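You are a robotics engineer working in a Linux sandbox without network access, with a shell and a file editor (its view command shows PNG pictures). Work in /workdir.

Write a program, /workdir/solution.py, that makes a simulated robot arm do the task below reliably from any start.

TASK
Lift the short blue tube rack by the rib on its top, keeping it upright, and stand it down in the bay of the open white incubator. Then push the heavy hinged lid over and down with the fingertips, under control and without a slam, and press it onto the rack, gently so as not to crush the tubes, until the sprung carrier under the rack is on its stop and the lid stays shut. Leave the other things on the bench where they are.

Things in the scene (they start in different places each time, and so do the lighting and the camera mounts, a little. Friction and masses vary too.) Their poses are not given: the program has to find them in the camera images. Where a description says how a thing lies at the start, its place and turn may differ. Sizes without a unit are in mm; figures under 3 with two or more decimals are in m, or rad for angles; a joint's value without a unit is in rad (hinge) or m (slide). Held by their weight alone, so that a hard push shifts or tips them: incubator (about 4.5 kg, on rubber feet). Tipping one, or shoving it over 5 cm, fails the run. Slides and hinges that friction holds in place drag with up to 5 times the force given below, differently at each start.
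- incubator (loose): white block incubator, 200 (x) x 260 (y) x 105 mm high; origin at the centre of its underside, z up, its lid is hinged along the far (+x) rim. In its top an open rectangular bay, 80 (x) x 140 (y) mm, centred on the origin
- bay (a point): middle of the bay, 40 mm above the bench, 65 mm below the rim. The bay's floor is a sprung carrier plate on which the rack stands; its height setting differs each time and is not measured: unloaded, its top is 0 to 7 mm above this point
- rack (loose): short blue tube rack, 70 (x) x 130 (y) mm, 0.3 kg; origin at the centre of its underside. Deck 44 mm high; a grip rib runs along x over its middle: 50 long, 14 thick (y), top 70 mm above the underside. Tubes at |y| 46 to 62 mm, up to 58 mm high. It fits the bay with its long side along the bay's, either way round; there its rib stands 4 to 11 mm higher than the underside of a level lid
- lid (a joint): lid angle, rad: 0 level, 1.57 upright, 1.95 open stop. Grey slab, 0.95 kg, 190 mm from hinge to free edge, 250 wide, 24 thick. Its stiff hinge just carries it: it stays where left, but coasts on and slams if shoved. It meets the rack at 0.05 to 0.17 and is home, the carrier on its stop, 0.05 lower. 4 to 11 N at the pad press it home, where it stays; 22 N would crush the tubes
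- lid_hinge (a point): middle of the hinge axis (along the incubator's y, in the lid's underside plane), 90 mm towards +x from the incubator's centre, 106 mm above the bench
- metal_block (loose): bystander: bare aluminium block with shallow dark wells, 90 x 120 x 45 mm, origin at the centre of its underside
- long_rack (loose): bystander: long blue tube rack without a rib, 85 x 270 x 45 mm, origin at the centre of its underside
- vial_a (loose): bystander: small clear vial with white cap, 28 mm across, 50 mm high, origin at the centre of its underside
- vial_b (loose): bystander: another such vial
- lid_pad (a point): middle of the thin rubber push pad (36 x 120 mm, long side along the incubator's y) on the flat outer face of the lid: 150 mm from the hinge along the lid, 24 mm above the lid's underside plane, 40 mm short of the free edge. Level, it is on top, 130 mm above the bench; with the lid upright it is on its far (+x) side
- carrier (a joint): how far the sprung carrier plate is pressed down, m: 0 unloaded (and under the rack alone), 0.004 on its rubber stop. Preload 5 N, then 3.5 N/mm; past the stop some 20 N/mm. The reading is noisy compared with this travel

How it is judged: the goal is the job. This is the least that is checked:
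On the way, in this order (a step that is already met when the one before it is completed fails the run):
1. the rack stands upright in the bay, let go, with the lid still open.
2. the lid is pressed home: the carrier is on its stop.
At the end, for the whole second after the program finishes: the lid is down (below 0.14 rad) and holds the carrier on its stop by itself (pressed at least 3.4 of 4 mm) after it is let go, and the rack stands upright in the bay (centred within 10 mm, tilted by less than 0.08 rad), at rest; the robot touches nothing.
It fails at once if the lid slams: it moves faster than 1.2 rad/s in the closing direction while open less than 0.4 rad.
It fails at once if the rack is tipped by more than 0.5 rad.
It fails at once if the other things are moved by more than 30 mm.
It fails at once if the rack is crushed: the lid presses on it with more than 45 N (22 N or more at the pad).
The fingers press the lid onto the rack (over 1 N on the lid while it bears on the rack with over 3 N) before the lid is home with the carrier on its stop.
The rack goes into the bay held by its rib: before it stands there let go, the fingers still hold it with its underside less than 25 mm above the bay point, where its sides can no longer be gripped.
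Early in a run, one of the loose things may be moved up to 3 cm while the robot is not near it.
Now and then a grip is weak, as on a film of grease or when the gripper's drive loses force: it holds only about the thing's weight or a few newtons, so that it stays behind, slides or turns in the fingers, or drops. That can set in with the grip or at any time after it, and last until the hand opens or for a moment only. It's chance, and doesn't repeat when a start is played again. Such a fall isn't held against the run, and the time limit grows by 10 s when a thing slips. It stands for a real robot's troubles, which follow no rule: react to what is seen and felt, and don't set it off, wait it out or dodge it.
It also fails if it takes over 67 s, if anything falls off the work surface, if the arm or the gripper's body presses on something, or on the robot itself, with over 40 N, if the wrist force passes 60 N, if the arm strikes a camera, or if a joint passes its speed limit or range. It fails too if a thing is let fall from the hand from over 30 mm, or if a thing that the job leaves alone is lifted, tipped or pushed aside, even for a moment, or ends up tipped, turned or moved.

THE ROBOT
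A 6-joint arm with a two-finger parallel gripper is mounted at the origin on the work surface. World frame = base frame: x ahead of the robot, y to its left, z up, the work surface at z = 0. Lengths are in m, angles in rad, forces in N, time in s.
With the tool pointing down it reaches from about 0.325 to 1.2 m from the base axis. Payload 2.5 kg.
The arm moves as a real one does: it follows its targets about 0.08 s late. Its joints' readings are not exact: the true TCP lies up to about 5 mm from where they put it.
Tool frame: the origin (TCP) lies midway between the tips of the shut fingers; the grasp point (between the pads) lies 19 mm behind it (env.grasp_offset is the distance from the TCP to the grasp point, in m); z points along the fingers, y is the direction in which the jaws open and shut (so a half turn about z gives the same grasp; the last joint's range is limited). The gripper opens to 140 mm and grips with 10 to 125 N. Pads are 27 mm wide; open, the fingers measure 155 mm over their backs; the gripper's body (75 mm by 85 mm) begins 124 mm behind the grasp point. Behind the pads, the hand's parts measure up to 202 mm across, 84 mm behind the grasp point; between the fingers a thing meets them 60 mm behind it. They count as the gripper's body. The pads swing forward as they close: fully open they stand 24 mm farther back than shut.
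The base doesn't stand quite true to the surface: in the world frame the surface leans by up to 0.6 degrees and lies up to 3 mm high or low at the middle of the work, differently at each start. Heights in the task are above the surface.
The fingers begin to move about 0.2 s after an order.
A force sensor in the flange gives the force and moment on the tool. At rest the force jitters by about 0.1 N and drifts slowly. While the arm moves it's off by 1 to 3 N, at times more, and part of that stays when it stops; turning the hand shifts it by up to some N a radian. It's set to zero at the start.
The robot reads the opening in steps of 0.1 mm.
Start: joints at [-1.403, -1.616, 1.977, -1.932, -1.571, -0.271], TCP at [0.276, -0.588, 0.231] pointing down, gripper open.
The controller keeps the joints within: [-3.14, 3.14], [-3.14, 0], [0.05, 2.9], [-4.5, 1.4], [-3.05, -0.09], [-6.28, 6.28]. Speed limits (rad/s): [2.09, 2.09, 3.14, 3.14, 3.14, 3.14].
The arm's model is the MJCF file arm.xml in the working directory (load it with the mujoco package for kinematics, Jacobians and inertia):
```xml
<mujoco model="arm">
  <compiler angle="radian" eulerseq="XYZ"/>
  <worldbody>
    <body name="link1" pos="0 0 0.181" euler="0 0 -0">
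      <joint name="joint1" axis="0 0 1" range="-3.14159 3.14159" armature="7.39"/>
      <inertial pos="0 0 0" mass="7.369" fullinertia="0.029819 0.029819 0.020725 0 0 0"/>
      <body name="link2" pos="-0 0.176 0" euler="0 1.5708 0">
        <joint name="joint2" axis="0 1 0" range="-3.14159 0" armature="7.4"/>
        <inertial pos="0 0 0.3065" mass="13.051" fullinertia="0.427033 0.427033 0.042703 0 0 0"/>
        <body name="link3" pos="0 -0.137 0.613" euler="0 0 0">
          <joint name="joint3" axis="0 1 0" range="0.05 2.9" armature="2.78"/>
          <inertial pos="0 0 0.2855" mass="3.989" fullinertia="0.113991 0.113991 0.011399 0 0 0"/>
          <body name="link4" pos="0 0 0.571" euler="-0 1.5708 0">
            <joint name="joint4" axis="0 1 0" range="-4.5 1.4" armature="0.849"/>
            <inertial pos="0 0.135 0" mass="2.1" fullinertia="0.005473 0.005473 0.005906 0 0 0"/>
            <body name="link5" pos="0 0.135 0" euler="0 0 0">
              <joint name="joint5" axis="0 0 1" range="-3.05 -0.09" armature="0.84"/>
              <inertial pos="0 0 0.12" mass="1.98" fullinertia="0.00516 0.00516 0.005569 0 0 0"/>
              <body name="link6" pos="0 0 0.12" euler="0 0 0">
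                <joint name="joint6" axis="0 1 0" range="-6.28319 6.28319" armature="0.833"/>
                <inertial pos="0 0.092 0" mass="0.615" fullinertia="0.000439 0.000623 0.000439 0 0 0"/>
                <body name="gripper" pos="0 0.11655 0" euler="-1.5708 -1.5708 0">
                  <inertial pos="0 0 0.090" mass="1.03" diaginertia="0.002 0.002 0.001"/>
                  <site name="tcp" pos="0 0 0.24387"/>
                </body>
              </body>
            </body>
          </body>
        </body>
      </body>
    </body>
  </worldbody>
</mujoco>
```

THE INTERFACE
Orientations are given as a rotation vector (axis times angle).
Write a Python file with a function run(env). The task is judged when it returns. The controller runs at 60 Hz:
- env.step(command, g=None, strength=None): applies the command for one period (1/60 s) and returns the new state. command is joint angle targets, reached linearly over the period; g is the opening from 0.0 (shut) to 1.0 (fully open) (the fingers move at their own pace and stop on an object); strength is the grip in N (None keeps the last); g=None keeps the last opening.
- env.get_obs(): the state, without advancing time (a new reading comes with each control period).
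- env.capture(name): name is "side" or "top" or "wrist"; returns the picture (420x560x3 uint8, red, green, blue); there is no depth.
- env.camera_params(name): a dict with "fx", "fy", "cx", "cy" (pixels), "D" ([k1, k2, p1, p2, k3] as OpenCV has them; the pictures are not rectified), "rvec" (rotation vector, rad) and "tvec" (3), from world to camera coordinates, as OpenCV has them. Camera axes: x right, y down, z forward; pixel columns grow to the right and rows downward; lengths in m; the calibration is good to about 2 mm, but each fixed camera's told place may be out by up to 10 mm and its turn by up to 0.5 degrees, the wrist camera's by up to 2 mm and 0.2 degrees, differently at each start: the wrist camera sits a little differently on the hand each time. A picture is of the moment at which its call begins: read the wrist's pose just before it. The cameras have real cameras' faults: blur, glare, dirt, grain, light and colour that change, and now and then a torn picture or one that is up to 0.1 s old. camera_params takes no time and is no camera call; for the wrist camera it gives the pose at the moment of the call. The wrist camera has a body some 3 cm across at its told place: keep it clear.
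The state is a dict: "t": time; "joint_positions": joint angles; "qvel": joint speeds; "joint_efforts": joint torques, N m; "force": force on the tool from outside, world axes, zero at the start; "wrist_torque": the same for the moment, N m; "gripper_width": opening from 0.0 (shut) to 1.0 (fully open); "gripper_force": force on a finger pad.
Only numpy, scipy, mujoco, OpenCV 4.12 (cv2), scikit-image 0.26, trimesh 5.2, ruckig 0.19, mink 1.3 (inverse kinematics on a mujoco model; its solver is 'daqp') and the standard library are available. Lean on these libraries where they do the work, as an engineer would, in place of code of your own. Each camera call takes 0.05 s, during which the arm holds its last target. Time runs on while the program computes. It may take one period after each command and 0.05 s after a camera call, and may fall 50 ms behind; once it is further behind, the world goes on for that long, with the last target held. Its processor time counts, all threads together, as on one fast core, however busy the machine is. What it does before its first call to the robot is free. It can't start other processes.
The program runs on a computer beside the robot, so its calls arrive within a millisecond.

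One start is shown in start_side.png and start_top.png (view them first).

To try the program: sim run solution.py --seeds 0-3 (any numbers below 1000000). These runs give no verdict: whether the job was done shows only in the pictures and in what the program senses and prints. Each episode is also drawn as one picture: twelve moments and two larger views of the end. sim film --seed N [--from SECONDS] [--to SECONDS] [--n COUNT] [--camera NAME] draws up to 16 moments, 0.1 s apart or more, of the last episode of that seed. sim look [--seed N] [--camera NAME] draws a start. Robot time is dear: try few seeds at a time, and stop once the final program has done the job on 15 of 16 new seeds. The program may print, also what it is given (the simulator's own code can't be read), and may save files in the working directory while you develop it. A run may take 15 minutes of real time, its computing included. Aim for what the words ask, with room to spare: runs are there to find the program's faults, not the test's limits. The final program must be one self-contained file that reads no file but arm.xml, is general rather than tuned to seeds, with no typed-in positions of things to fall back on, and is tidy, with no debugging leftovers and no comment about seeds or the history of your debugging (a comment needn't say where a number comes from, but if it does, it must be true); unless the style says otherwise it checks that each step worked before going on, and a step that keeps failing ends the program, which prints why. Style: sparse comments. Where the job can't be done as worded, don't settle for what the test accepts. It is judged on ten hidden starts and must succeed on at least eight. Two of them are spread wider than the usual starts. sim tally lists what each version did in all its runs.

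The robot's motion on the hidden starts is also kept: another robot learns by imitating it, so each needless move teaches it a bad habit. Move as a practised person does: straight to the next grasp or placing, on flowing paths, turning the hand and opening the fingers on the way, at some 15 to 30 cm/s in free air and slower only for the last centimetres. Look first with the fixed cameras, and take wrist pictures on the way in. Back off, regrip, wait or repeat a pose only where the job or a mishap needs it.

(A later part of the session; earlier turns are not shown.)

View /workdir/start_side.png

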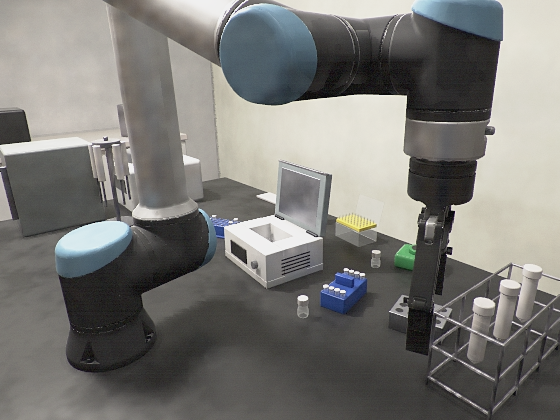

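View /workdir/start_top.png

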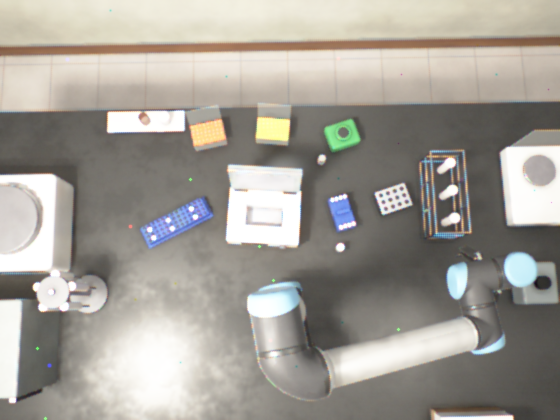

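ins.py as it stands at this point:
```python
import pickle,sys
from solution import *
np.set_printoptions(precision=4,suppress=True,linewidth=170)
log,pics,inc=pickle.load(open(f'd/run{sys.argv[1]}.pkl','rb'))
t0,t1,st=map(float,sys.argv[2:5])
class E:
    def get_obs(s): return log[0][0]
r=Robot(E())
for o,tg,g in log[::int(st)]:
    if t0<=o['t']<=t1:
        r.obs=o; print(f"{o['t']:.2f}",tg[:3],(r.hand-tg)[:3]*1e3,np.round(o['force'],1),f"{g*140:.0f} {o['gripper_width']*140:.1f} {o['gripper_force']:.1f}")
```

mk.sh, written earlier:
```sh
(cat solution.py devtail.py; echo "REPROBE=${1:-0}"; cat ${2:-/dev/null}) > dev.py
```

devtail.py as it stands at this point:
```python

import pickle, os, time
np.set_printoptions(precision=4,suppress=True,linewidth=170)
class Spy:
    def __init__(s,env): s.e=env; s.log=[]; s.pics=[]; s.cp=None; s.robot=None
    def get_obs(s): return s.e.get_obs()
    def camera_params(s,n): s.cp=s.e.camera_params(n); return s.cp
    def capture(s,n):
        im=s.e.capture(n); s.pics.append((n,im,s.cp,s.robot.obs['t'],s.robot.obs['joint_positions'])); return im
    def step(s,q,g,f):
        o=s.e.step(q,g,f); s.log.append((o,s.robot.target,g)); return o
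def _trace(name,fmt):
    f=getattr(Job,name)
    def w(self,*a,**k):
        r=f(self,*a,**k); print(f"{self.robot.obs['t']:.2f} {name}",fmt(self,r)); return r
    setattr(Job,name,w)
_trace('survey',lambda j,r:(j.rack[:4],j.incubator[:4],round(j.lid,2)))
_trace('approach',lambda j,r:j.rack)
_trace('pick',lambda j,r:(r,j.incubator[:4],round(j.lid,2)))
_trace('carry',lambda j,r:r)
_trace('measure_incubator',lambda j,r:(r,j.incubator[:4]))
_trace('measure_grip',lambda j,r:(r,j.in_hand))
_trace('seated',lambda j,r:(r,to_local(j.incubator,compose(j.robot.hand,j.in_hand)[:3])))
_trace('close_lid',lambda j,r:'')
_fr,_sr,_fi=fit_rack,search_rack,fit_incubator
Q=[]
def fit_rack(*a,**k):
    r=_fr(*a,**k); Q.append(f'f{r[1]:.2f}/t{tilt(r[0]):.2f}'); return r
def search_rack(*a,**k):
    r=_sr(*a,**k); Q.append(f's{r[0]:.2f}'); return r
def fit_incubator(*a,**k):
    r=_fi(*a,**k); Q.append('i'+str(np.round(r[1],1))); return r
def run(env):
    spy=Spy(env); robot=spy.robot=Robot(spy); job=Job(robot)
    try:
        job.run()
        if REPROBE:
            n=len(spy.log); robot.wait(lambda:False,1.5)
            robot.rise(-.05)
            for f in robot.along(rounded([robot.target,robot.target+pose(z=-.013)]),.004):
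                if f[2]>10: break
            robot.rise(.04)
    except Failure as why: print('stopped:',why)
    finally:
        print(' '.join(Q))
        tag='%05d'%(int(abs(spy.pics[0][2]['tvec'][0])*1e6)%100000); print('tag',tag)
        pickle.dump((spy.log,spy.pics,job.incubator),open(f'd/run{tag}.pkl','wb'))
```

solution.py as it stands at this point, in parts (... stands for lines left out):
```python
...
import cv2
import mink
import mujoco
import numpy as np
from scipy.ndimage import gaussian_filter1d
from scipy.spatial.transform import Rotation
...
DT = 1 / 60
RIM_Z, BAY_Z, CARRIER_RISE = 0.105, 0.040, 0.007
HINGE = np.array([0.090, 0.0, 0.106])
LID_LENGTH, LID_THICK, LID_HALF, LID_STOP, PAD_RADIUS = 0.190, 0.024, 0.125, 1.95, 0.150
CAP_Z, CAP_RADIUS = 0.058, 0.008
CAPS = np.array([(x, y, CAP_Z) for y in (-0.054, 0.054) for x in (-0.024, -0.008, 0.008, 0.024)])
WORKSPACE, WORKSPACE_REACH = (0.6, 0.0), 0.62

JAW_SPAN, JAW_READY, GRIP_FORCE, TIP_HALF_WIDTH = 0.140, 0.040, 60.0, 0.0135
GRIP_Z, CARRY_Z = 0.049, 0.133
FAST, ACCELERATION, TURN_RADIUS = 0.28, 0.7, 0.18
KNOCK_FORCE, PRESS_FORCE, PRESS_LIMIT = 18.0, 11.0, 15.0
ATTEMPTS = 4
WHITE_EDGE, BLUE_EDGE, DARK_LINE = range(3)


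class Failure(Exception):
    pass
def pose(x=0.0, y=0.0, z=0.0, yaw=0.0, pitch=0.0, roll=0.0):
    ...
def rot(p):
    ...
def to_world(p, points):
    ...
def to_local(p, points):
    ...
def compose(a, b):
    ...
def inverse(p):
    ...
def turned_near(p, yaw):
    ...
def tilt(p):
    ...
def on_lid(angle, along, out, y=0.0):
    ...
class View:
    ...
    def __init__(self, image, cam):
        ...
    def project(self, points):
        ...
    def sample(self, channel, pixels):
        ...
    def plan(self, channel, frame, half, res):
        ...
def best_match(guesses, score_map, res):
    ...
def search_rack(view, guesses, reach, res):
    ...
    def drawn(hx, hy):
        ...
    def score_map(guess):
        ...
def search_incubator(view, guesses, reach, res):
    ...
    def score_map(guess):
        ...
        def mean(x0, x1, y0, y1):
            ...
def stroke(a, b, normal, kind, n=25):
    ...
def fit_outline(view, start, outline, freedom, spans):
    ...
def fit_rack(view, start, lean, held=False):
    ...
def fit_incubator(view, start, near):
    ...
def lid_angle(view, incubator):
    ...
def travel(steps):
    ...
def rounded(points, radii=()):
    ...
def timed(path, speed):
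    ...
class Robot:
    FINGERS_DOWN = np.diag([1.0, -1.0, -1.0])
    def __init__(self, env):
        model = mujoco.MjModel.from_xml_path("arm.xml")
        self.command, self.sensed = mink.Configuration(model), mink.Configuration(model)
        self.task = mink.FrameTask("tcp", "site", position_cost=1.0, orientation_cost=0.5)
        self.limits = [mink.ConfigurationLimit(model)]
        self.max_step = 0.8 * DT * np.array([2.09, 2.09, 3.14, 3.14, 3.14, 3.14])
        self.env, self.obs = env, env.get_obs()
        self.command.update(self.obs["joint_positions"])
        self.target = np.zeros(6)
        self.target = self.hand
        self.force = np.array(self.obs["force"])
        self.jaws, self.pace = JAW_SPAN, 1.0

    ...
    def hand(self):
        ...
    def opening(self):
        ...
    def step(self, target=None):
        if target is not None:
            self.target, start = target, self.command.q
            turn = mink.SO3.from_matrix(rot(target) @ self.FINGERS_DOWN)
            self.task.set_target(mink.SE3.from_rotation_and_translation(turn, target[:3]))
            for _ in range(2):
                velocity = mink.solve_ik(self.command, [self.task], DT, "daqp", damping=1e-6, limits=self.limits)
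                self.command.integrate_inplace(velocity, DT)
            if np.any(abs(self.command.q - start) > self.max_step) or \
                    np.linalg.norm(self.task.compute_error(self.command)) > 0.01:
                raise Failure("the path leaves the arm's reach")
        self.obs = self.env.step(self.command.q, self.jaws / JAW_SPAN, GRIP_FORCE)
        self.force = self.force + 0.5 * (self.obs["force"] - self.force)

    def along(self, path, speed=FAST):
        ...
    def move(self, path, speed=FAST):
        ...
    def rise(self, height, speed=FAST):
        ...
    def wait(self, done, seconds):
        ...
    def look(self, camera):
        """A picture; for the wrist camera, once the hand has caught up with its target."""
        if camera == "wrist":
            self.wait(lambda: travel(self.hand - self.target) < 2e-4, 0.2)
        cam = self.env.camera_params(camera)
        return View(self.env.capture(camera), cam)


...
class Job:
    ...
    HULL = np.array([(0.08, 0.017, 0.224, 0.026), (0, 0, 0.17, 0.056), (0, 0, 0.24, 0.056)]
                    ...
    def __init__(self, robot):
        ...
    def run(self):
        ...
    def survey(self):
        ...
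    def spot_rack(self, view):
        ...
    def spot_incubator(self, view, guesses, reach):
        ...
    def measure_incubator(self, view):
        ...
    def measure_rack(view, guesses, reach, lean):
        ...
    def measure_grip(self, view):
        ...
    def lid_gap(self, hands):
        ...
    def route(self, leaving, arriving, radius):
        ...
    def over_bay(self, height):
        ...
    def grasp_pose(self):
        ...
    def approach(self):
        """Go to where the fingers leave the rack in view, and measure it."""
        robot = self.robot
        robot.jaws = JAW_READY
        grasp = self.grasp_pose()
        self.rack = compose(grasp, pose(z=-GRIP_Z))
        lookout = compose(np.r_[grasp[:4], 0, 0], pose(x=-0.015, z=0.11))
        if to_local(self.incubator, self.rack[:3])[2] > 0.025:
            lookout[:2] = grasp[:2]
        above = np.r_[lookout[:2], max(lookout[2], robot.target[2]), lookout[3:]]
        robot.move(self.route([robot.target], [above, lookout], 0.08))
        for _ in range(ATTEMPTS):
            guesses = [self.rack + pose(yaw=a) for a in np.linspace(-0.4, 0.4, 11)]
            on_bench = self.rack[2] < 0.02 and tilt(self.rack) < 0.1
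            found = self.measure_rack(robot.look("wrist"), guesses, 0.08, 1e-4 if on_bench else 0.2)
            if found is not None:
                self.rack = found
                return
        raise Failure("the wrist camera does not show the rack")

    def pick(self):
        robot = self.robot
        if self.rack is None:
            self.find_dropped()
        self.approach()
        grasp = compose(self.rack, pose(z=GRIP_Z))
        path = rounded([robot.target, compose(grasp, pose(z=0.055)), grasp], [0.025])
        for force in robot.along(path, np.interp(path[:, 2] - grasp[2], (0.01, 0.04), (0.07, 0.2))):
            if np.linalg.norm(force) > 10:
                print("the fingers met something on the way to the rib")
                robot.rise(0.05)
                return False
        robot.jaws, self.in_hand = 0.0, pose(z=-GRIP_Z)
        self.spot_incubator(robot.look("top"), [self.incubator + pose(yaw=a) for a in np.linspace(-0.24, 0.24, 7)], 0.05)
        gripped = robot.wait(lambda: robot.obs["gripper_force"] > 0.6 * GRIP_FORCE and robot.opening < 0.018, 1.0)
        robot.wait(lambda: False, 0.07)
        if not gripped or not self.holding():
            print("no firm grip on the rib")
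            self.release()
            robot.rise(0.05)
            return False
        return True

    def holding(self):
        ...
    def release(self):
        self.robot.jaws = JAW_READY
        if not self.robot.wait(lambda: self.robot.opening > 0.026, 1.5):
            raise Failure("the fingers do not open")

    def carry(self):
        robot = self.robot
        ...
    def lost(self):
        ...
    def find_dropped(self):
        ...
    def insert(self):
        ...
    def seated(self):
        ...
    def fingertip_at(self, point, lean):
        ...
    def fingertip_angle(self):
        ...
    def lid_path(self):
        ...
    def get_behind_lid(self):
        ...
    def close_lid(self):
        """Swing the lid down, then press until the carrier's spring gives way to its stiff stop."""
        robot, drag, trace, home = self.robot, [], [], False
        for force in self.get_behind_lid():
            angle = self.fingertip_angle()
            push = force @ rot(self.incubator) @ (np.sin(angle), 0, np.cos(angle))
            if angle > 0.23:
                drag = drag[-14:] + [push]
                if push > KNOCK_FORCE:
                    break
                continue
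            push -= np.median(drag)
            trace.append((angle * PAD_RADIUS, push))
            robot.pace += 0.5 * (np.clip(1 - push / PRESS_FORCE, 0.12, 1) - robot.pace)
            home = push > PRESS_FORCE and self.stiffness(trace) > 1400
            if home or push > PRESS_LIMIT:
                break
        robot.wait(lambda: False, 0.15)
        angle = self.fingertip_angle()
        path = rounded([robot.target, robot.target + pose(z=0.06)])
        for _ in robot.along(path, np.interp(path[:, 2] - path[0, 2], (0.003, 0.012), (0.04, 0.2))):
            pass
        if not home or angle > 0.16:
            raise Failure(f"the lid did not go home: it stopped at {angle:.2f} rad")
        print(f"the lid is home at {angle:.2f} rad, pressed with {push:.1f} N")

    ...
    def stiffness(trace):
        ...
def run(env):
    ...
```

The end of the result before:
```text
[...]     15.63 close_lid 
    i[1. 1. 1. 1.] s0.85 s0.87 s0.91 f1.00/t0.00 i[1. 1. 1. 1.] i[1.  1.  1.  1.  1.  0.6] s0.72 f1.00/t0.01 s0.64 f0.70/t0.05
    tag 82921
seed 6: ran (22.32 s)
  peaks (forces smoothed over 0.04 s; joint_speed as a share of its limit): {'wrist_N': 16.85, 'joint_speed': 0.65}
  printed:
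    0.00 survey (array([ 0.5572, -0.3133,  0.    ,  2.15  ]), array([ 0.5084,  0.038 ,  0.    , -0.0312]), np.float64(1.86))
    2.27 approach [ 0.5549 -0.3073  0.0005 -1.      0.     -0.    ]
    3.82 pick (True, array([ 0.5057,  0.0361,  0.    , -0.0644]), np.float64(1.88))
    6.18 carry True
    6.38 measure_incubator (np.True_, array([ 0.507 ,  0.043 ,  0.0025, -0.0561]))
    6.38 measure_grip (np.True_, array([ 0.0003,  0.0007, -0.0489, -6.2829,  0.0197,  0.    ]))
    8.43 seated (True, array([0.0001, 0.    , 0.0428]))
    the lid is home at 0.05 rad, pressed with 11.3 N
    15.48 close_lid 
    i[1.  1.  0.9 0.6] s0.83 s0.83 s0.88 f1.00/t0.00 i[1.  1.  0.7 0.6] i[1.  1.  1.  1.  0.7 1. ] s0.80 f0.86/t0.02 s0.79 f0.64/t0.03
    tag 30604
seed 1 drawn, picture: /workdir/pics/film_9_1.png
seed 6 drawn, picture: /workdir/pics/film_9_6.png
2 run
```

```bash
cd /workdir; cat > plot.py <<'E'
import pickle,sys
from solution import *
def panel(series,title,W=800,H=330,xr=None,yr=None):
    im=np.full((H,W,3),255,np.uint8)
    X=np.concatenate([s[0] for s in series]);Y=np.concatenate([s[1] for s in series])
    x0,x1=xr or (X.min(),X.max()); y0,y1=yr or (Y.min(),Y.max())
    f=lambda x,y:np.c_[40+(np.asarray(x)-x0)/(x1-x0)*(W-50),H-20-(np.asarray(y)-y0)/(y1-y0)*(H-40)].astype(np.int32)
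    for v in np.linspace(x0,x1,11): p=f([v,v],[y0,y1]); cv2.line(im,tuple(p[0]),tuple(p[1]),(220,)*3); cv2.putText(im,f'{v:.3g}',(p[0][0]-12,H-5),0,.4,0)
    for v in np.linspace(y0,y1,11): p=f([x0,x1],[v,v]); cv2.line(im,tuple(p[0]),tuple(p[1]),(220,)*3); cv2.putText(im,f'{v:.3g}',(2,p[0][1]),0,.4,0)
    for s,c in zip(series,[(0,0,255),(0,150,0),(255,0,0),(0,0,0)]): cv2.polylines(im,[f(*s)],False,c,1,cv2.LINE_AA)
    cv2.putText(im,title,(50,14),0,.5,0); return im
rows=[]
for tag in sys.argv[1:]:
    log,pics,inc=pickle.load(open(f'd/run{tag}.pkl','rb'))
    class E:
        def get_obs(s): return log[0][0]
    r=Robot(E()); j=Job(r); j.incubator=inc; T=[];A=[];F=[];P=[]
    for o,tg,g in log:
        r.obs=o; T.append(o['t']);A.append(j.fingertip_angle());F.append(o['force']@rot(inc));P.append(r.hand[:3])
    T,A,F,P=map(np.array,(T,A,F,P)); v=np.linalg.norm(np.diff(P,axis=0),axis=1)/np.diff(T)
    k=len(A)-np.argmax(A[::-1]>1.5); n=F[:,0]*np.sin(A)+F[:,2]*np.cos(A)
    rows.append(np.hstack([panel([(T,F[:,i]) for i in range(3)]+[(T[1:],v*50)],tag+' force xyz, speed*50',1100,yr=(-10,20)),panel([(A[k:]*150,n[k:])],'push vs pad mm',600,xr=(0,50),yr=(-2,18))]))
cv2.imwrite('d/m.png',np.vstack(rows))
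E
python plot.py 82921 30604
```

View /workdir/d/m.png

View /workdir/pics/film_9_6.png

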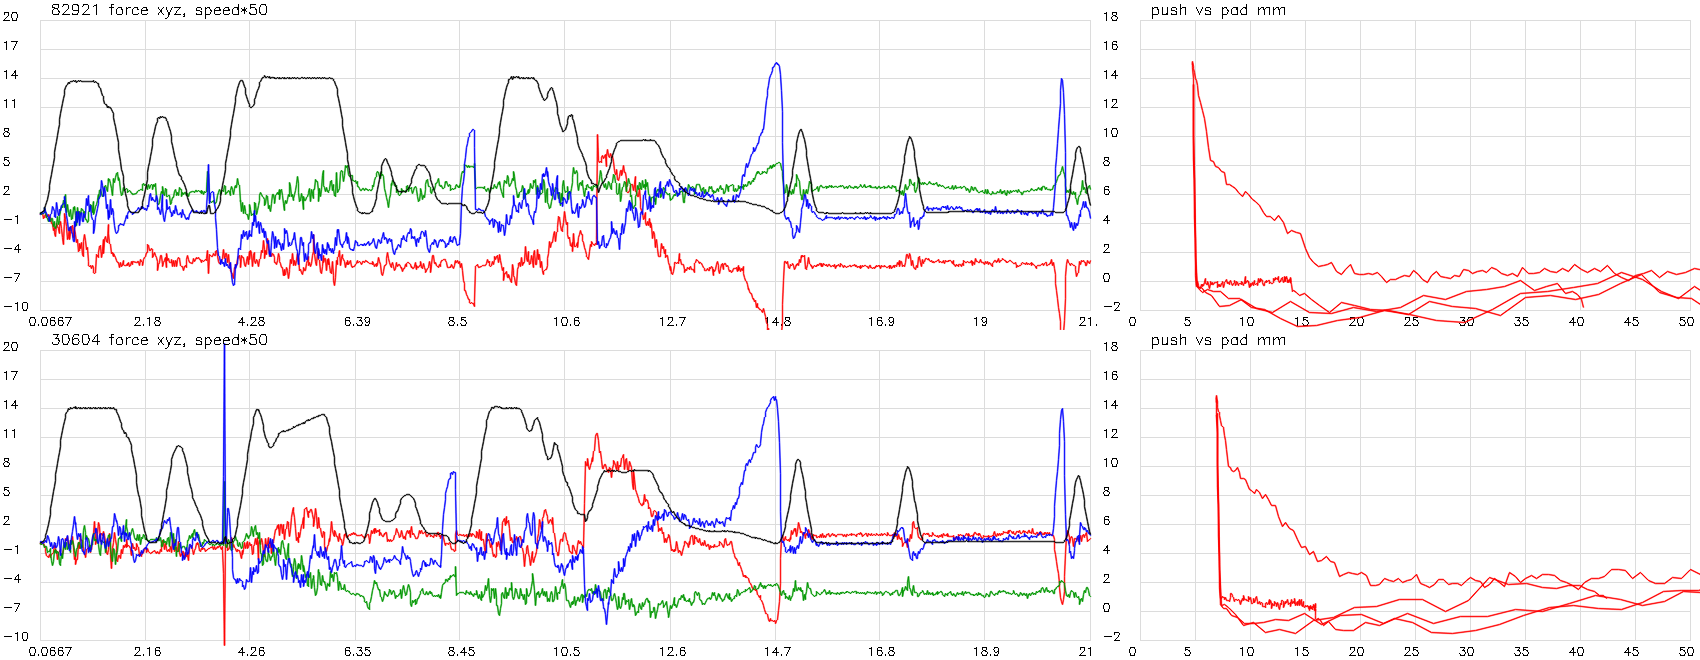

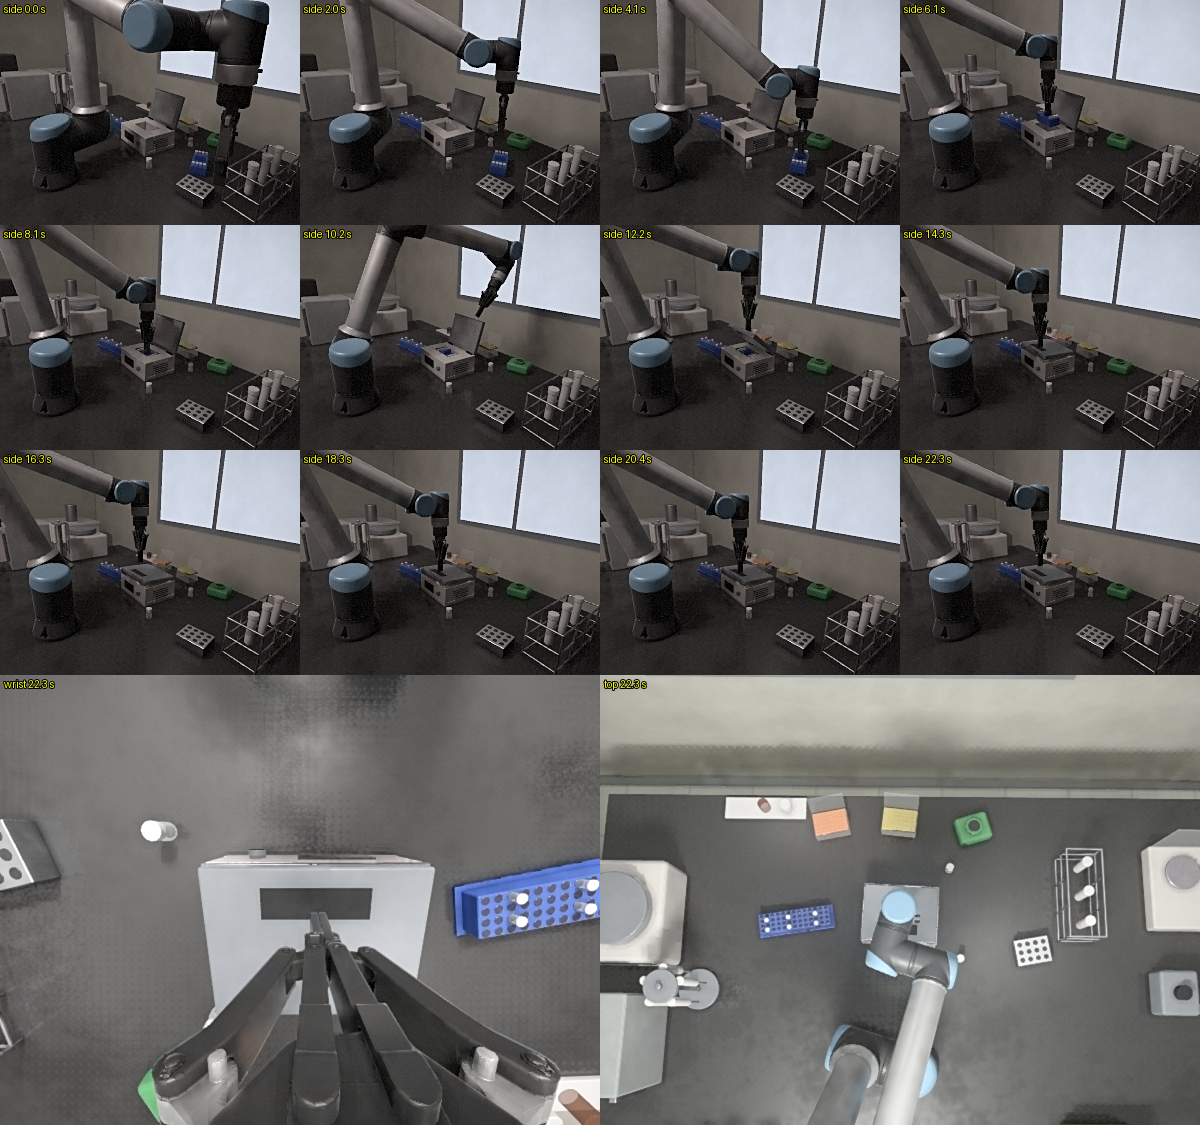

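```bash
cd /workdir; python - <<'E'
s=open('solution.py').read()
def rp(a,b):
    global s
    assert a in s,a
    s=s.replace(a,b)
rp("0.140, 0.040, 60.0","0.140, 0.040, 45.0")
rp("18.0, 11.0, 15.0","18.0, 10.0, 14.0")
rp("""            push = force @ rot(self.incubator) @ (np.sin(angle), 0, np.cos(angle))
""","""            lever = on_lid(angle, PAD_RADIUS, LID_THICK) - HINGE
            push = np.cross(lever, force @ rot(self.incubator))[1] / PAD_RADIUS
""")
rp("self.jaws, self.pace = JAW_SPAN, 1.0","self.jaws, self.pace, self.moved_at = JAW_SPAN, 1.0, -np.inf")
rp("self.target, start = target, self.command.q","self.target, self.moved_at, start = target, self.obs[\"t\"], self.command.q")
rp("""once the hand has caught up with its target.""","""once the hand has been still for as long as one can be stale.""")
rp("travel(self.hand - self.target) < 2e-4, 0.2)","self.obs[\"t\"] > self.moved_at + 0.125, 0.2)")
rp("""                robot.rise(0.05)
                return False
        robot.jaws, self.in_hand = 0.0, pose(z=-GRIP_Z)
""","""                robot.jaws = JAW_READY
                robot.rise(0.05)
                return False
            if travel(robot.target - grasp) < 0.003:
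                robot.jaws = 0.0
        self.in_hand = pose(z=-GRIP_Z)
""")
open('solution.py','w').write(s)
E
sh mk.sh 0; sim run dev.py --seeds 10-17 | grep -v drawn
```

```text
seed 10: ran (16.97 s)
  peaks (forces smoothed over 0.04 s; joint_speed as a share of its limit): {'wrist_N': 19.62, 'joint_speed': 0.49}
  printed:
    0.00 survey (array([ 0.5508, -0.382 ,  0.    ,  1.    ]), array([ 0.4722, -0.0058,  0.    , -0.1478]), np.float64(1.76))
    2.15 approach [ 0.5551 -0.388  -0.0036 -2.1643  0.     -0.    ]
    3.53 pick (True, array([ 0.4592,  0.0055,  0.    , -0.1278]), np.float64(1.76))
    6.02 carry True
    6.13 measure_incubator (np.True_, array([ 0.4609, -0.0036,  0.0017, -0.1458]))
    6.13 measure_grip (np.True_, array([ 0.0023,  0.0022, -0.0504, -6.2879, -0.0354, -0.    ]))
    8.55 seated (True, array([0.0001, 0.    , 0.0354]))
    the lid is home at -0.00 rad, pressed with 10.0 N
    15.67 close_lid 
    i[1.  1.  0.9 0.7] s0.85 s0.86 s0.89 f1.00/t0.00 i[0.8 1.  0.8 1. ] i[1.  1.  1.  1.  0.  0.1] s0.77 f0.89/t0.04 s0.74 f0.70/t0.02
    tag 34804
seed 11: ran (10.6 s)
  peaks (forces smoothed over 0.04 s; joint_speed as a share of its limit): {'wrist_N': 8.34, 'joint_speed': 0.62}
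  printed:
    0.00 survey (array([ 0.4132, -0.3641,  0.    ,  0.5   ]), array([ 0.5168, -0.0144,  0.    , -0.1874]), np.float64(1.71))
    1.88 approach [ 0.4325 -0.3822 -0.0049 -2.6405  0.      0.    ]
    3.28 pick (True, array([ 0.5169, -0.014 ,  0.    , -0.1881]), np.float64(1.72))
    the rack slipped from the fingers
    3.92 carry False
    5.30 approach [ 0.4321 -0.3814 -0.0041 -2.643   0.      0.    ]
    6.67 pick (True, array([ 0.5167, -0.0142,  0.    , -0.185 ]), np.float64(1.72))
    8.98 carry True
    9.10 measure_incubator (np.False_, array([ 0.5167, -0.0142,  0.    , -0.185 ]))
    9.10 measure_incubator (np.False_, array([ 0.5167, -0.0142,  0.    , -0.185 ]))
    9.10 measure_incubator (np.False_, array([ 0.5167, -0.0142,  0.    , -0.185 ]))
    9.10 measure_incubator (np.False_, array([ 0.5167, -0.0142,  0.    , -0.185 ]))
    stopped: the rack could not be lined up with the bay
    i[1.  1.  0.8 0.6] s0.77 s0.83 s0.85 f1.00/t0.00 i[1.  1.  0.8 0.5] s0.76 s0.82 f0.91/t0.02 s0.89 f1.00/t0.00 i[1.  1.  0.9 0.6] i[1.  1.  0.1 0.2] i[1.  1.  0.1 0.2] i[0.9 1.  0.1 0.2] i[0.9 1.  0.1 0.2]
    tag 71656
seed 12: ran (17.58 s)
  peaks (forces smoothed over 0.04 s; joint_speed as a share of its limit): {'wrist_N': 17.69, 'joint_speed': 0.51}
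  printed:
    0.00 survey (array([ 0.6395, -0.2209,  0.    ,  1.6   ]), array([ 0.4241,  0.1854,  0.    , -0.1357]), np.float64(1.68))
    2.77 approach [ 0.6568 -0.223   0.002  -1.5545 -0.     -0.    ]
    4.13 pick (True, array([ 0.4249,  0.1861,  0.    , -0.1289]), np.float64(1.68))
    6.98 carry True
    7.10 measure_incubator (np.True_, array([ 0.4178,  0.1728, -0.0005, -0.1378]))
    7.10 measure_grip (np.True_, array([-0.0005,  0.0016, -0.0477, -6.2844,  0.0104, -0.    ]))
    9.32 seated (True, array([0.    , 0.    , 0.0406]))
    the lid is home at 0.00 rad, pressed with 10.3 N
    16.28 close_lid 
    i[1. 1. 1. 1.] s0.84 s0.82 s0.91 f1.00/t0.00 i[1.  1.  0.5 1. ] i[1. 1. 1. 1. 1. 1.] s0.69 f0.89/t0.01 s0.54 f0.61/t0.10
    tag 52865
seed 13: ran (15.75 s)
  peaks (forces smoothed over 0.04 s; joint_speed as a share of its limit): {'wrist_N': 15.96, 'joint_speed': 0.45}
  printed:
    0.00 survey (array([ 0.4745, -0.2541,  0.    ,  0.7   ]), array([ 0.5596, -0.0001,  0.    , -0.099 ]), np.float64(1.63))
    2.32 approach [ 0.459  -0.2598 -0.0012 -2.433   0.     -0.    ]
    3.72 pick (True, array([ 0.574 , -0.0203,  0.    , -0.0989]), np.float64(1.62))
    5.63 carry True
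    5.75 measure_incubator (np.True_, array([ 0.5568, -0.026 ,  0.0002, -0.1015]))
    5.75 measure_grip (np.True_, array([-0.0002, -0.0002, -0.0508, -6.2888, -0.0065, -0.    ]))
    7.90 seated (True, array([0.0001, 0.    , 0.0421]))
    the lid is home at 0.07 rad, pressed with 10.1 N
    14.45 close_lid 
    i[1. 1. 1. 1.] s0.84 s0.87 s0.88 f1.00/t0.00 i[1. 1. 1. 1.] i[1.  0.8 1.  1.  1.  1. ] s0.76 f1.00/t0.01 s0.76 f0.70/t0.02
    tag 69758
seed 14: ran (17.35 s)
  peaks (forces smoothed over 0.04 s; joint_speed as a share of its limit): {'wrist_N': 17.86, 'joint_speed': 0.51}
  printed:
    0.00 survey (array([ 0.6712, -0.1865,  0.    ,  1.85  ]), array([0.4487, 0.1229, 0.    , 0.1486]), np.float64(1.76))
    2.92 approach [ 0.6689 -0.197  -0.0004 -1.2874  0.     -0.    ]
    4.30 pick (True, array([0.4338, 0.1279, 0.    , 0.149 ]), np.float64(1.76))
    6.85 carry True
    6.97 measure_incubator (np.True_, array([ 0.4351,  0.1179, -0.0015,  0.1411]))
    6.97 measure_grip (np.True_, array([-0.0005,  0.0009, -0.0494, -0.0012,  0.0081, -0.    ]))
    9.15 seated (True, array([0.0001, 0.    , 0.0408]))
    the lid is home at 0.04 rad, pressed with 10.2 N
    16.05 close_lid 
    i[1. 1. 1. 1.] s0.67 s0.71 s0.91 f1.00/t0.00 i[1. 1. 1. 1.] i[1. 1. 1. 1. 1. 1.] s0.77 f0.78/t0.01 f0.78/t0.14 f0.70/t0.16 f0.76/t0.13 f0.73/t0.16 f0.45/t0.30 f0.32/t0.34 s0.76 f0.70/t0.01
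    tag 39857
seed 15: ran (17.12 s)
  peaks (forces smoothed over 0.04 s; joint_speed as a share of its limit): {'wrist_N': 19.36, 'joint_speed': 0.49}
  printed:
    0.00 survey (array([ 0.5485, -0.3147,  0.    ,  1.3   ]), array([ 0.4661,  0.0311,  0.    , -0.1798]), np.float64(1.74))
    2.30 approach [ 0.5386 -0.3468 -0.0062 -1.8707  0.      0.    ]
    3.75 pick (True, array([ 0.4662,  0.0312,  0.    , -0.1788]), np.float64(1.74))
    6.18 carry True
    6.30 measure_incubator (np.True_, array([ 0.4657,  0.0211, -0.0015, -0.1883]))
    6.30 measure_grip (np.True_, array([ 0.0004,  0.0027, -0.0502, -6.2874, -0.0033, -0.    ]))
    8.68 seated (True, array([ 0.0001, -0.    ,  0.0365]))
    the lid is home at -0.02 rad, pressed with 10.3 N
    15.82 close_lid 
    i[1. 1. 1. 1.] s0.71 s0.74 s0.84 f1.00/t0.00 i[1. 1. 1. 1.] i[0.5 0.9 1.  1.  0.  0.8] s0.74 f0.99/t0.00 s0.73 f0.70/t0.01
    tag 67857
seed 16: stopped at 3.50 s: the force at the wrist passed 60 N (3.5 s)
  peaks (forces smoothed over 0.04 s; joint_speed as a share of its limit): {'wrist_N': 62.83, 'joint_speed': 0.22}
  printed:
    0.00 survey (array([ 0.651 , -0.2635,  0.    ,  2.15  ]), array([ 0.432 ,  0.1475,  0.    , -0.0656]), np.float64(1.76))
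    2.65 approach [ 0.6554 -0.25    0.0026 -0.9845  0.     -0.    ]
    the fingers met something on the way to the rib
    i[1. 1. 1. 1.] s0.85 s0.83 s0.87 f0.90/t0.00
    tag 69484
seed 17: ran (16.87 s)
  peaks (forces smoothed over 0.04 s; joint_speed as a share of its limit): {'wrist_N': 17.08, 'joint_speed': 0.52}
  printed:
    0.00 survey (array([ 0.6225, -0.2458,  0.    ,  3.05  ]), array([ 0.4644,  0.0527,  0.    , -0.0554]), np.float64(1.67))
    2.65 approach [ 0.6365 -0.2587 -0.0026 -3.2767 -0.     -0.    ]
    4.02 pick (True, array([ 0.48  ,  0.0692,  0.    , -0.0504]), np.float64(1.66))
    6.45 carry True
    6.57 measure_incubator (np.True_, array([ 0.4904,  0.0562,  0.0002, -0.0632]))
    6.57 measure_grip (np.True_, array([-0.0014,  0.0012, -0.0486, -6.2897,  0.0127, -0.    ]))
    8.77 seated (True, array([0.    , 0.    , 0.0409]))
    the lid is home at 0.02 rad, pressed with 10.3 N
    15.57 close_lid 
    i[1. 1. 1. 1.] s0.84 s0.82 s0.80 f0.71/t0.00 i[1. 1. 1. 1.] i[1.  0.9 1.  1.  1.  0.6] s0.65 f0.94/t0.01 s0.58 f0.52/t0.04
    tag 72628
8 run
```

```bash
cd /workdir; python ins.py 69484 3.1 5 1; python - <<'E'
import pickle,cv2,numpy as np
def g(tag,i,box=(110,330,130,450)):
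    log,pics,inc=pickle.load(open(f'/workdir/d/run{tag}.pkl','rb')); return cv2.resize(pics[i][1][box[0]:box[1],box[2]:box[3],::-1],None,fx=2.5,fy=2.5,interpolation=cv2.INTER_CUBIC)
cv2.imwrite('/workdir/d/m.png',np.vstack([np.hstack([g(69484,1),g(71656,-1)]),np.hstack([g(34804,3),g(67857,3)]),np.hstack([g(39857,3),g(52865,4)])]))
E
python ins.py 71656 3.0 4.2 3
```

View /workdir/d/m.png

```text
3.10 [ 0.6521 -0.2503  0.1186] [-2.5775 -0.3981 13.7777] [-0.2  0.7  1.1] 40 40.0 0.0
3.12 [ 0.6527 -0.2502  0.1154] [-2.476  -0.3784 14.0411] [-0.3  0.5  1.4] 40 40.0 0.0
3.13 [ 0.6532 -0.2502  0.1121] [-2.3337 -0.3652 14.2196] [-0.8  0.9  1. ] 40 40.0 0.0
3.15 [ 0.6536 -0.2502  0.1088] [-2.1698 -0.338  14.3321] [ 0.7 -0.4  1.4] 40 40.0 0.0
3.17 [ 0.654  -0.2501  0.1055] [-1.9997 -0.3011 14.3756] [ 0.3 -1.2  1.6] 40 40.0 0.0
3.18 [ 0.6544 -0.2501  0.1022] [-1.8449 -0.2479 14.3545] [-0.9 -0.9  1.2] 40 40.0 0.0
3.20 [ 0.6547 -0.2501  0.0989] [-1.6714 -0.1876 14.2975] [-1.1 -0.4  2.3] 40 40.0 0.0
3.22 [ 0.6549 -0.2501  0.0957] [-1.4486 -0.1639 14.2329] [-1.9 -0.   1.8] 40 40.0 0.0
3.23 [ 0.6551 -0.2501  0.0925] [-1.2184 -0.1576 14.1052] [-1.7 -0.8  0.3] 40 40.0 0.0
3.25 [ 0.6552 -0.25    0.0894] [-0.9978 -0.1281 13.8791] [-1.1 -0.   0.5] 40 40.0 0.0
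3.27 [ 0.6553 -0.25    0.0865] [-0.7884 -0.1102 13.5493] [-1.5  0.3  0.5] 40 40.0 0.0
3.28 [ 0.6554 -0.25    0.0837] [-0.5921 -0.0832 13.1198] [-0.4 -0.  -0.6] 40 40.0 0.0
3.30 [ 0.6554 -0.25    0.0811] [-0.4237 -0.043  12.58  ] [ 0.9  0.5 -0.6] 40 40.0 0.0
3.32 [ 0.6554 -0.25    0.0786] [-0.2921 -0.0205 11.9691] [-0.1 -0.4 -0.2] 40 40.0 0.0
3.33 [ 0.6554 -0.25    0.0763] [-0.2178  0.0157 11.2904] [-0.8 -0.2 -0.8] 40 40.0 0.0
3.35 [ 0.6554 -0.25    0.0742] [-0.1694  0.0523 10.5966] [-0.2 -0.1  0.1] 40 40.0 0.0
3.37 [ 0.6554 -0.25    0.0722] [-0.1692  0.0711  9.893 ] [-0.7 -1.   0.5] 40 40.0 0.0
3.38 [ 0.6554 -0.25    0.0703] [-0.1712  0.0976  9.2039] [-0.4 -0.7  0.4] 40 40.0 0.0
3.40 [ 0.6554 -0.25    0.0686] [-0.1615  0.1075  8.6283] [-0.7 -0.5 -0.1] 40 40.0 0.0
3.42 [ 0.6554 -0.25    0.067 ] [-0.1095  0.075   8.0819] [-0.1 -0.9  0.4] 40 40.0 0.0
3.43 [ 0.6554 -0.25    0.0654] [-0.135   0.0873  7.4891] [ 0.3 -0.6  0.2] 40 40.0 0.0
3.45 [ 0.6554 -0.25    0.064 ] [-0.1625  0.1093  6.9377] [ 0.5 -0.2  0.2] 40 40.0 0.0
3.47 [ 0.6554 -0.25    0.0627] [-0.1059  0.1163  6.4888] [-4.2 12.2 69.4] 40 40.0 40.8
3.48 [ 0.6554 -0.25    0.0628] [ 0.691  -0.2113  5.6209] [-19.8  10.9  85.9] 40 40.0 42.3
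3.02 [ 0.4325 -0.3822  0.0441] [-0.129   0.1843  0.6392] [-0.9  1.8 -0.3] 0 40.0 0.0
3.12 [ 0.4325 -0.3822  0.0441] [-0.0817  0.1131 -0.1078] [-1.5  1.4  0. ] 0 34.1 0.0
3.17 [ 0.4325 -0.3822  0.0441] [-0.0315  0.0507 -0.0757] [-1.4  1.3  0.2] 0 21.8 0.0
3.22 [ 0.4325 -0.3822  0.0441] [ 0.0772 -0.1659  0.1185] [-6.2  7.3  8.7] 0 11.9 44.7
3.27 [ 0.4325 -0.3822  0.0441] [ 0.0436 -0.0956  0.1551] [-2.8  3.   4.9] 0 11.9 44.4
3.32 [ 0.4325 -0.3822  0.0443] [ 0.0497 -0.101  -0.0338] [-2.6  2.6  4.4] 0 11.9 44.4
3.37 [ 0.4325 -0.3822  0.0451] [ 0.0241 -0.065  -0.7696] [-1.2  0.9 -1.6] 0 11.9 43.9
3.42 [ 0.4325 -0.3822  0.0472] [-0.1099  0.1552 -2.4335] [-1.   1.7 -3.2] 0 11.9 43.6
3.47 [ 0.4325 -0.3822  0.0509] [-0.166   0.2427 -4.6473] [-0.2  0.5 -0.9] 0 13.4 13.0
3.52 [ 0.4325 -0.3822  0.0562] [-0.175   0.2357 -7.0391] [-1.   0.2 -0.7] 0 13.5 10.4
3.57 [ 0.4325 -0.3822  0.0633] [-0.1841  0.2422 -9.5315] [-0.8 -0.  -1.4] 0 13.5 9.3
3.62 [ 0.4325 -0.3822  0.0722] [ -0.1899   0.2561 -12.0644] [-0.4  0.  -1.1] 0 13.5 8.0
3.67 [ 0.4325 -0.3822  0.0828] [ -0.1926   0.2648 -14.6037] [-2.6  2.4 -0.4] 0 11.5 0.0
3.72 [ 0.4325 -0.3822  0.0941] [ -0.1958   0.2816 -16.1677] [-2.2  2.5 -1.2] 0 0.5 0.0
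3.77 [ 0.4325 -0.3822  0.1036] [ -0.0969   0.1416 -14.7622] [-1.5  1.9  0.4] 0 0.0 0.0
3.82 [ 0.4325 -0.3822  0.1106] [  0.0821  -0.1268 -11.4193] [-0.7  2.1 -0.1] 0 0.0 0.0
3.87 [ 0.4325 -0.3822  0.1148] [ 0.213  -0.3765 -7.2768] [-1.3  1.9  1. ] 0 0.0 0.0
3.92 [ 0.4325 -0.3821  0.116 ] [ 0.3163 -0.4933 -2.9576] [-0.6  2.4  1.7] 0 0.0 0.0
3.97 [ 0.4325 -0.3821  0.1164] [ 0.3582 -0.4984 -0.6024] [-0.9  1.9  1.7] 40 0.0 0.0
4.02 [ 0.4325 -0.3821  0.1175] [ 0.2363 -0.3286 -0.9273] [-0.9  1.8  0.3] 40 0.0 0.0
4.07 [ 0.4325 -0.3821  0.1202] [ 0.0703 -0.0626 -2.8097] [-1.4  1.1 -0.8] 40 0.0 0.0
4.12 [ 0.4325 -0.3821  0.1245] [-0.0702  0.1166 -5.3526] [-2.   1.  -1.1] 40 0.0 0.0
4.17 [ 0.4325 -0.3821  0.1306] [-0.1544  0.2429 -7.9855] [-1.6  1.2 -1.8] 40 9.9 0.0
```

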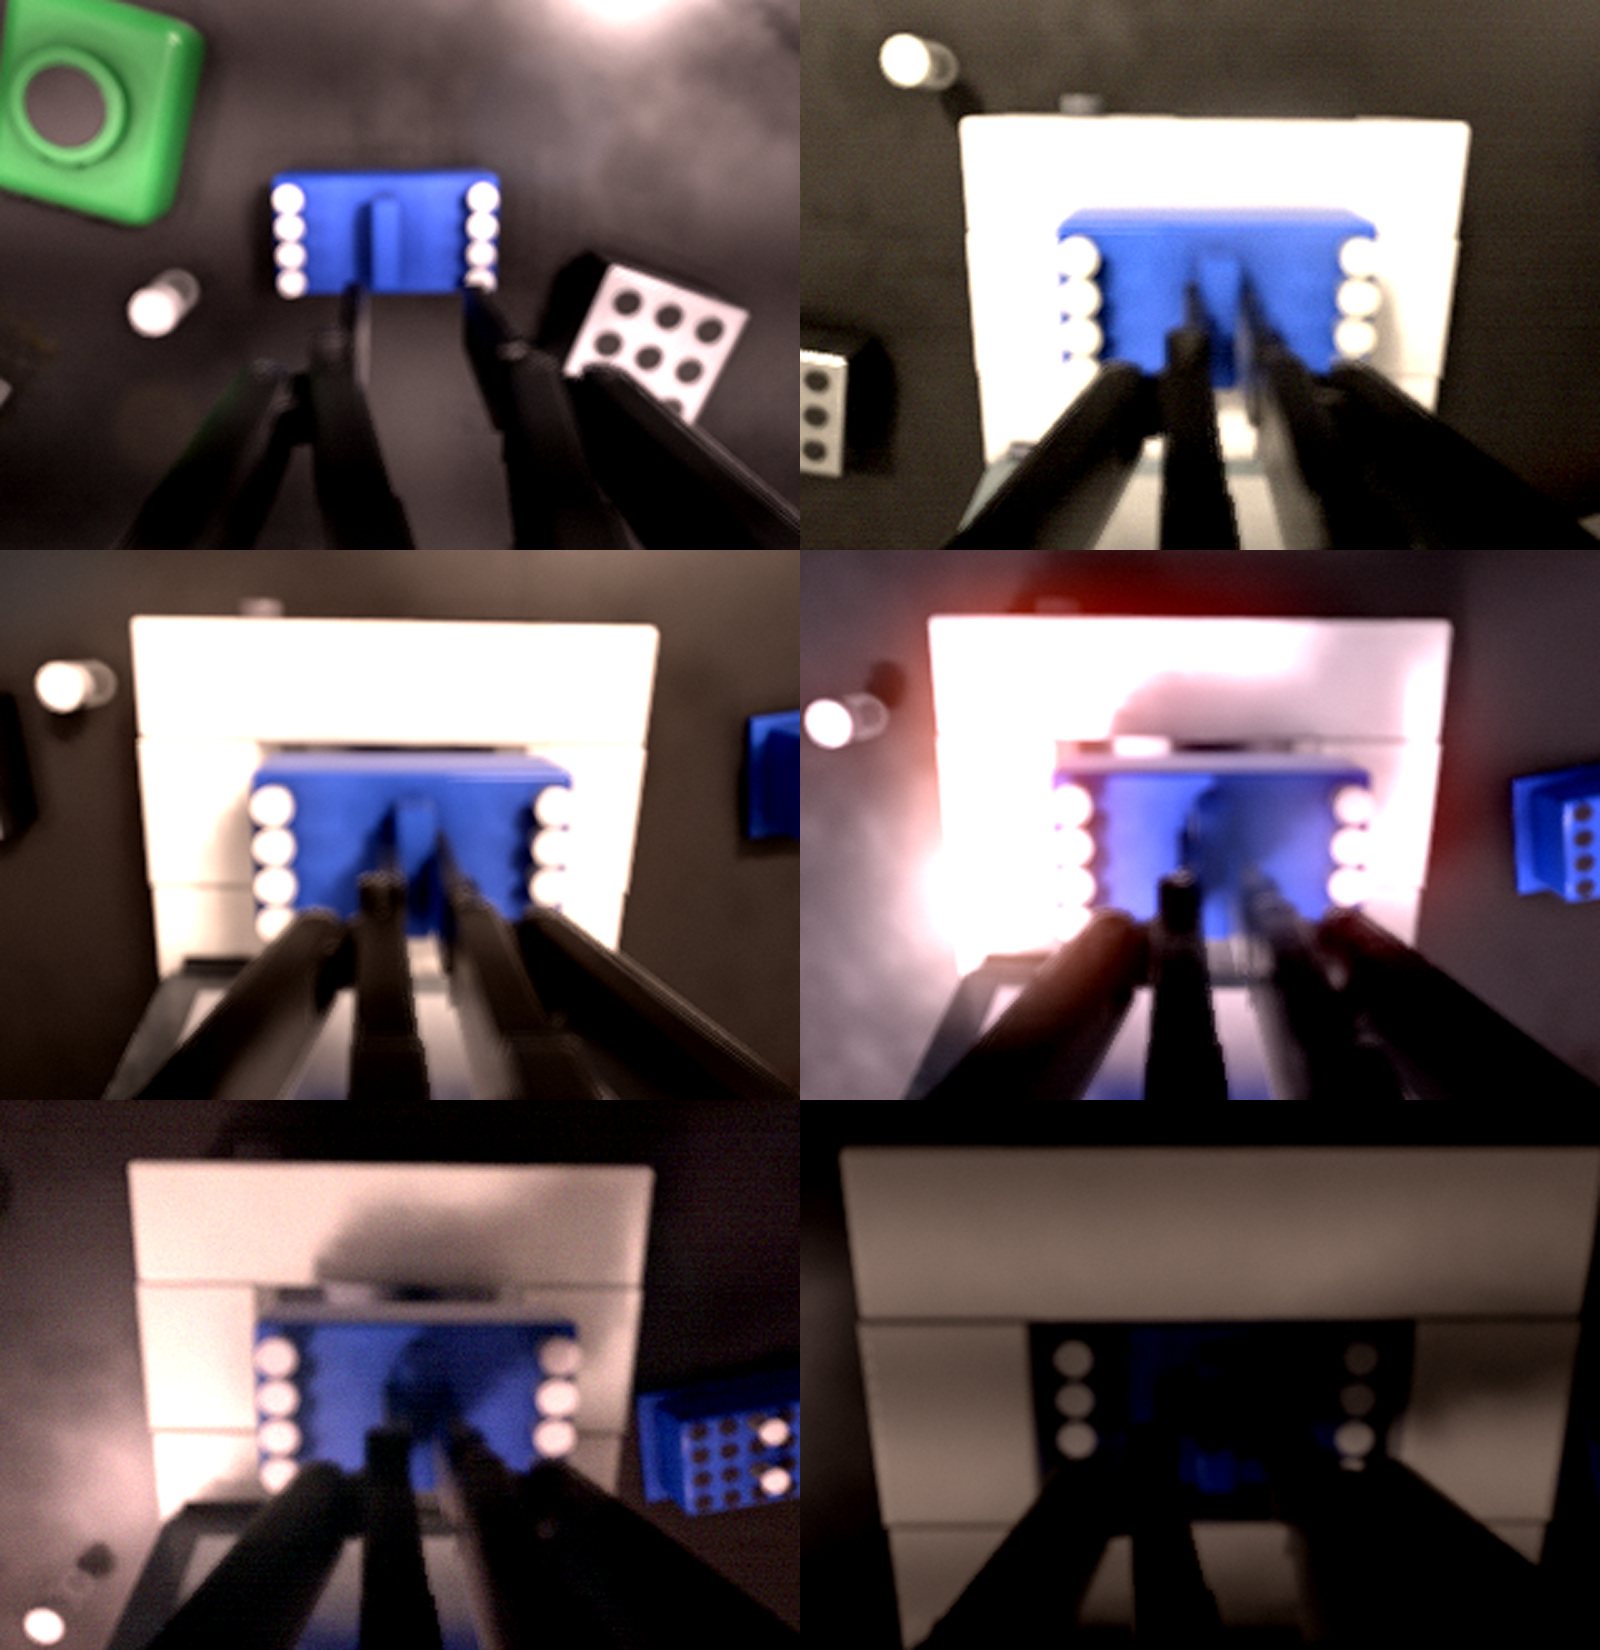

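```bash
cd /workdir; sim film --seed 16 --from 2.0 --to 3.5 --n 16 --camera wrist
```

```text
picture: /workdir/pics/part_0_16.png
```

View /workdir/pics/part_0_16.png

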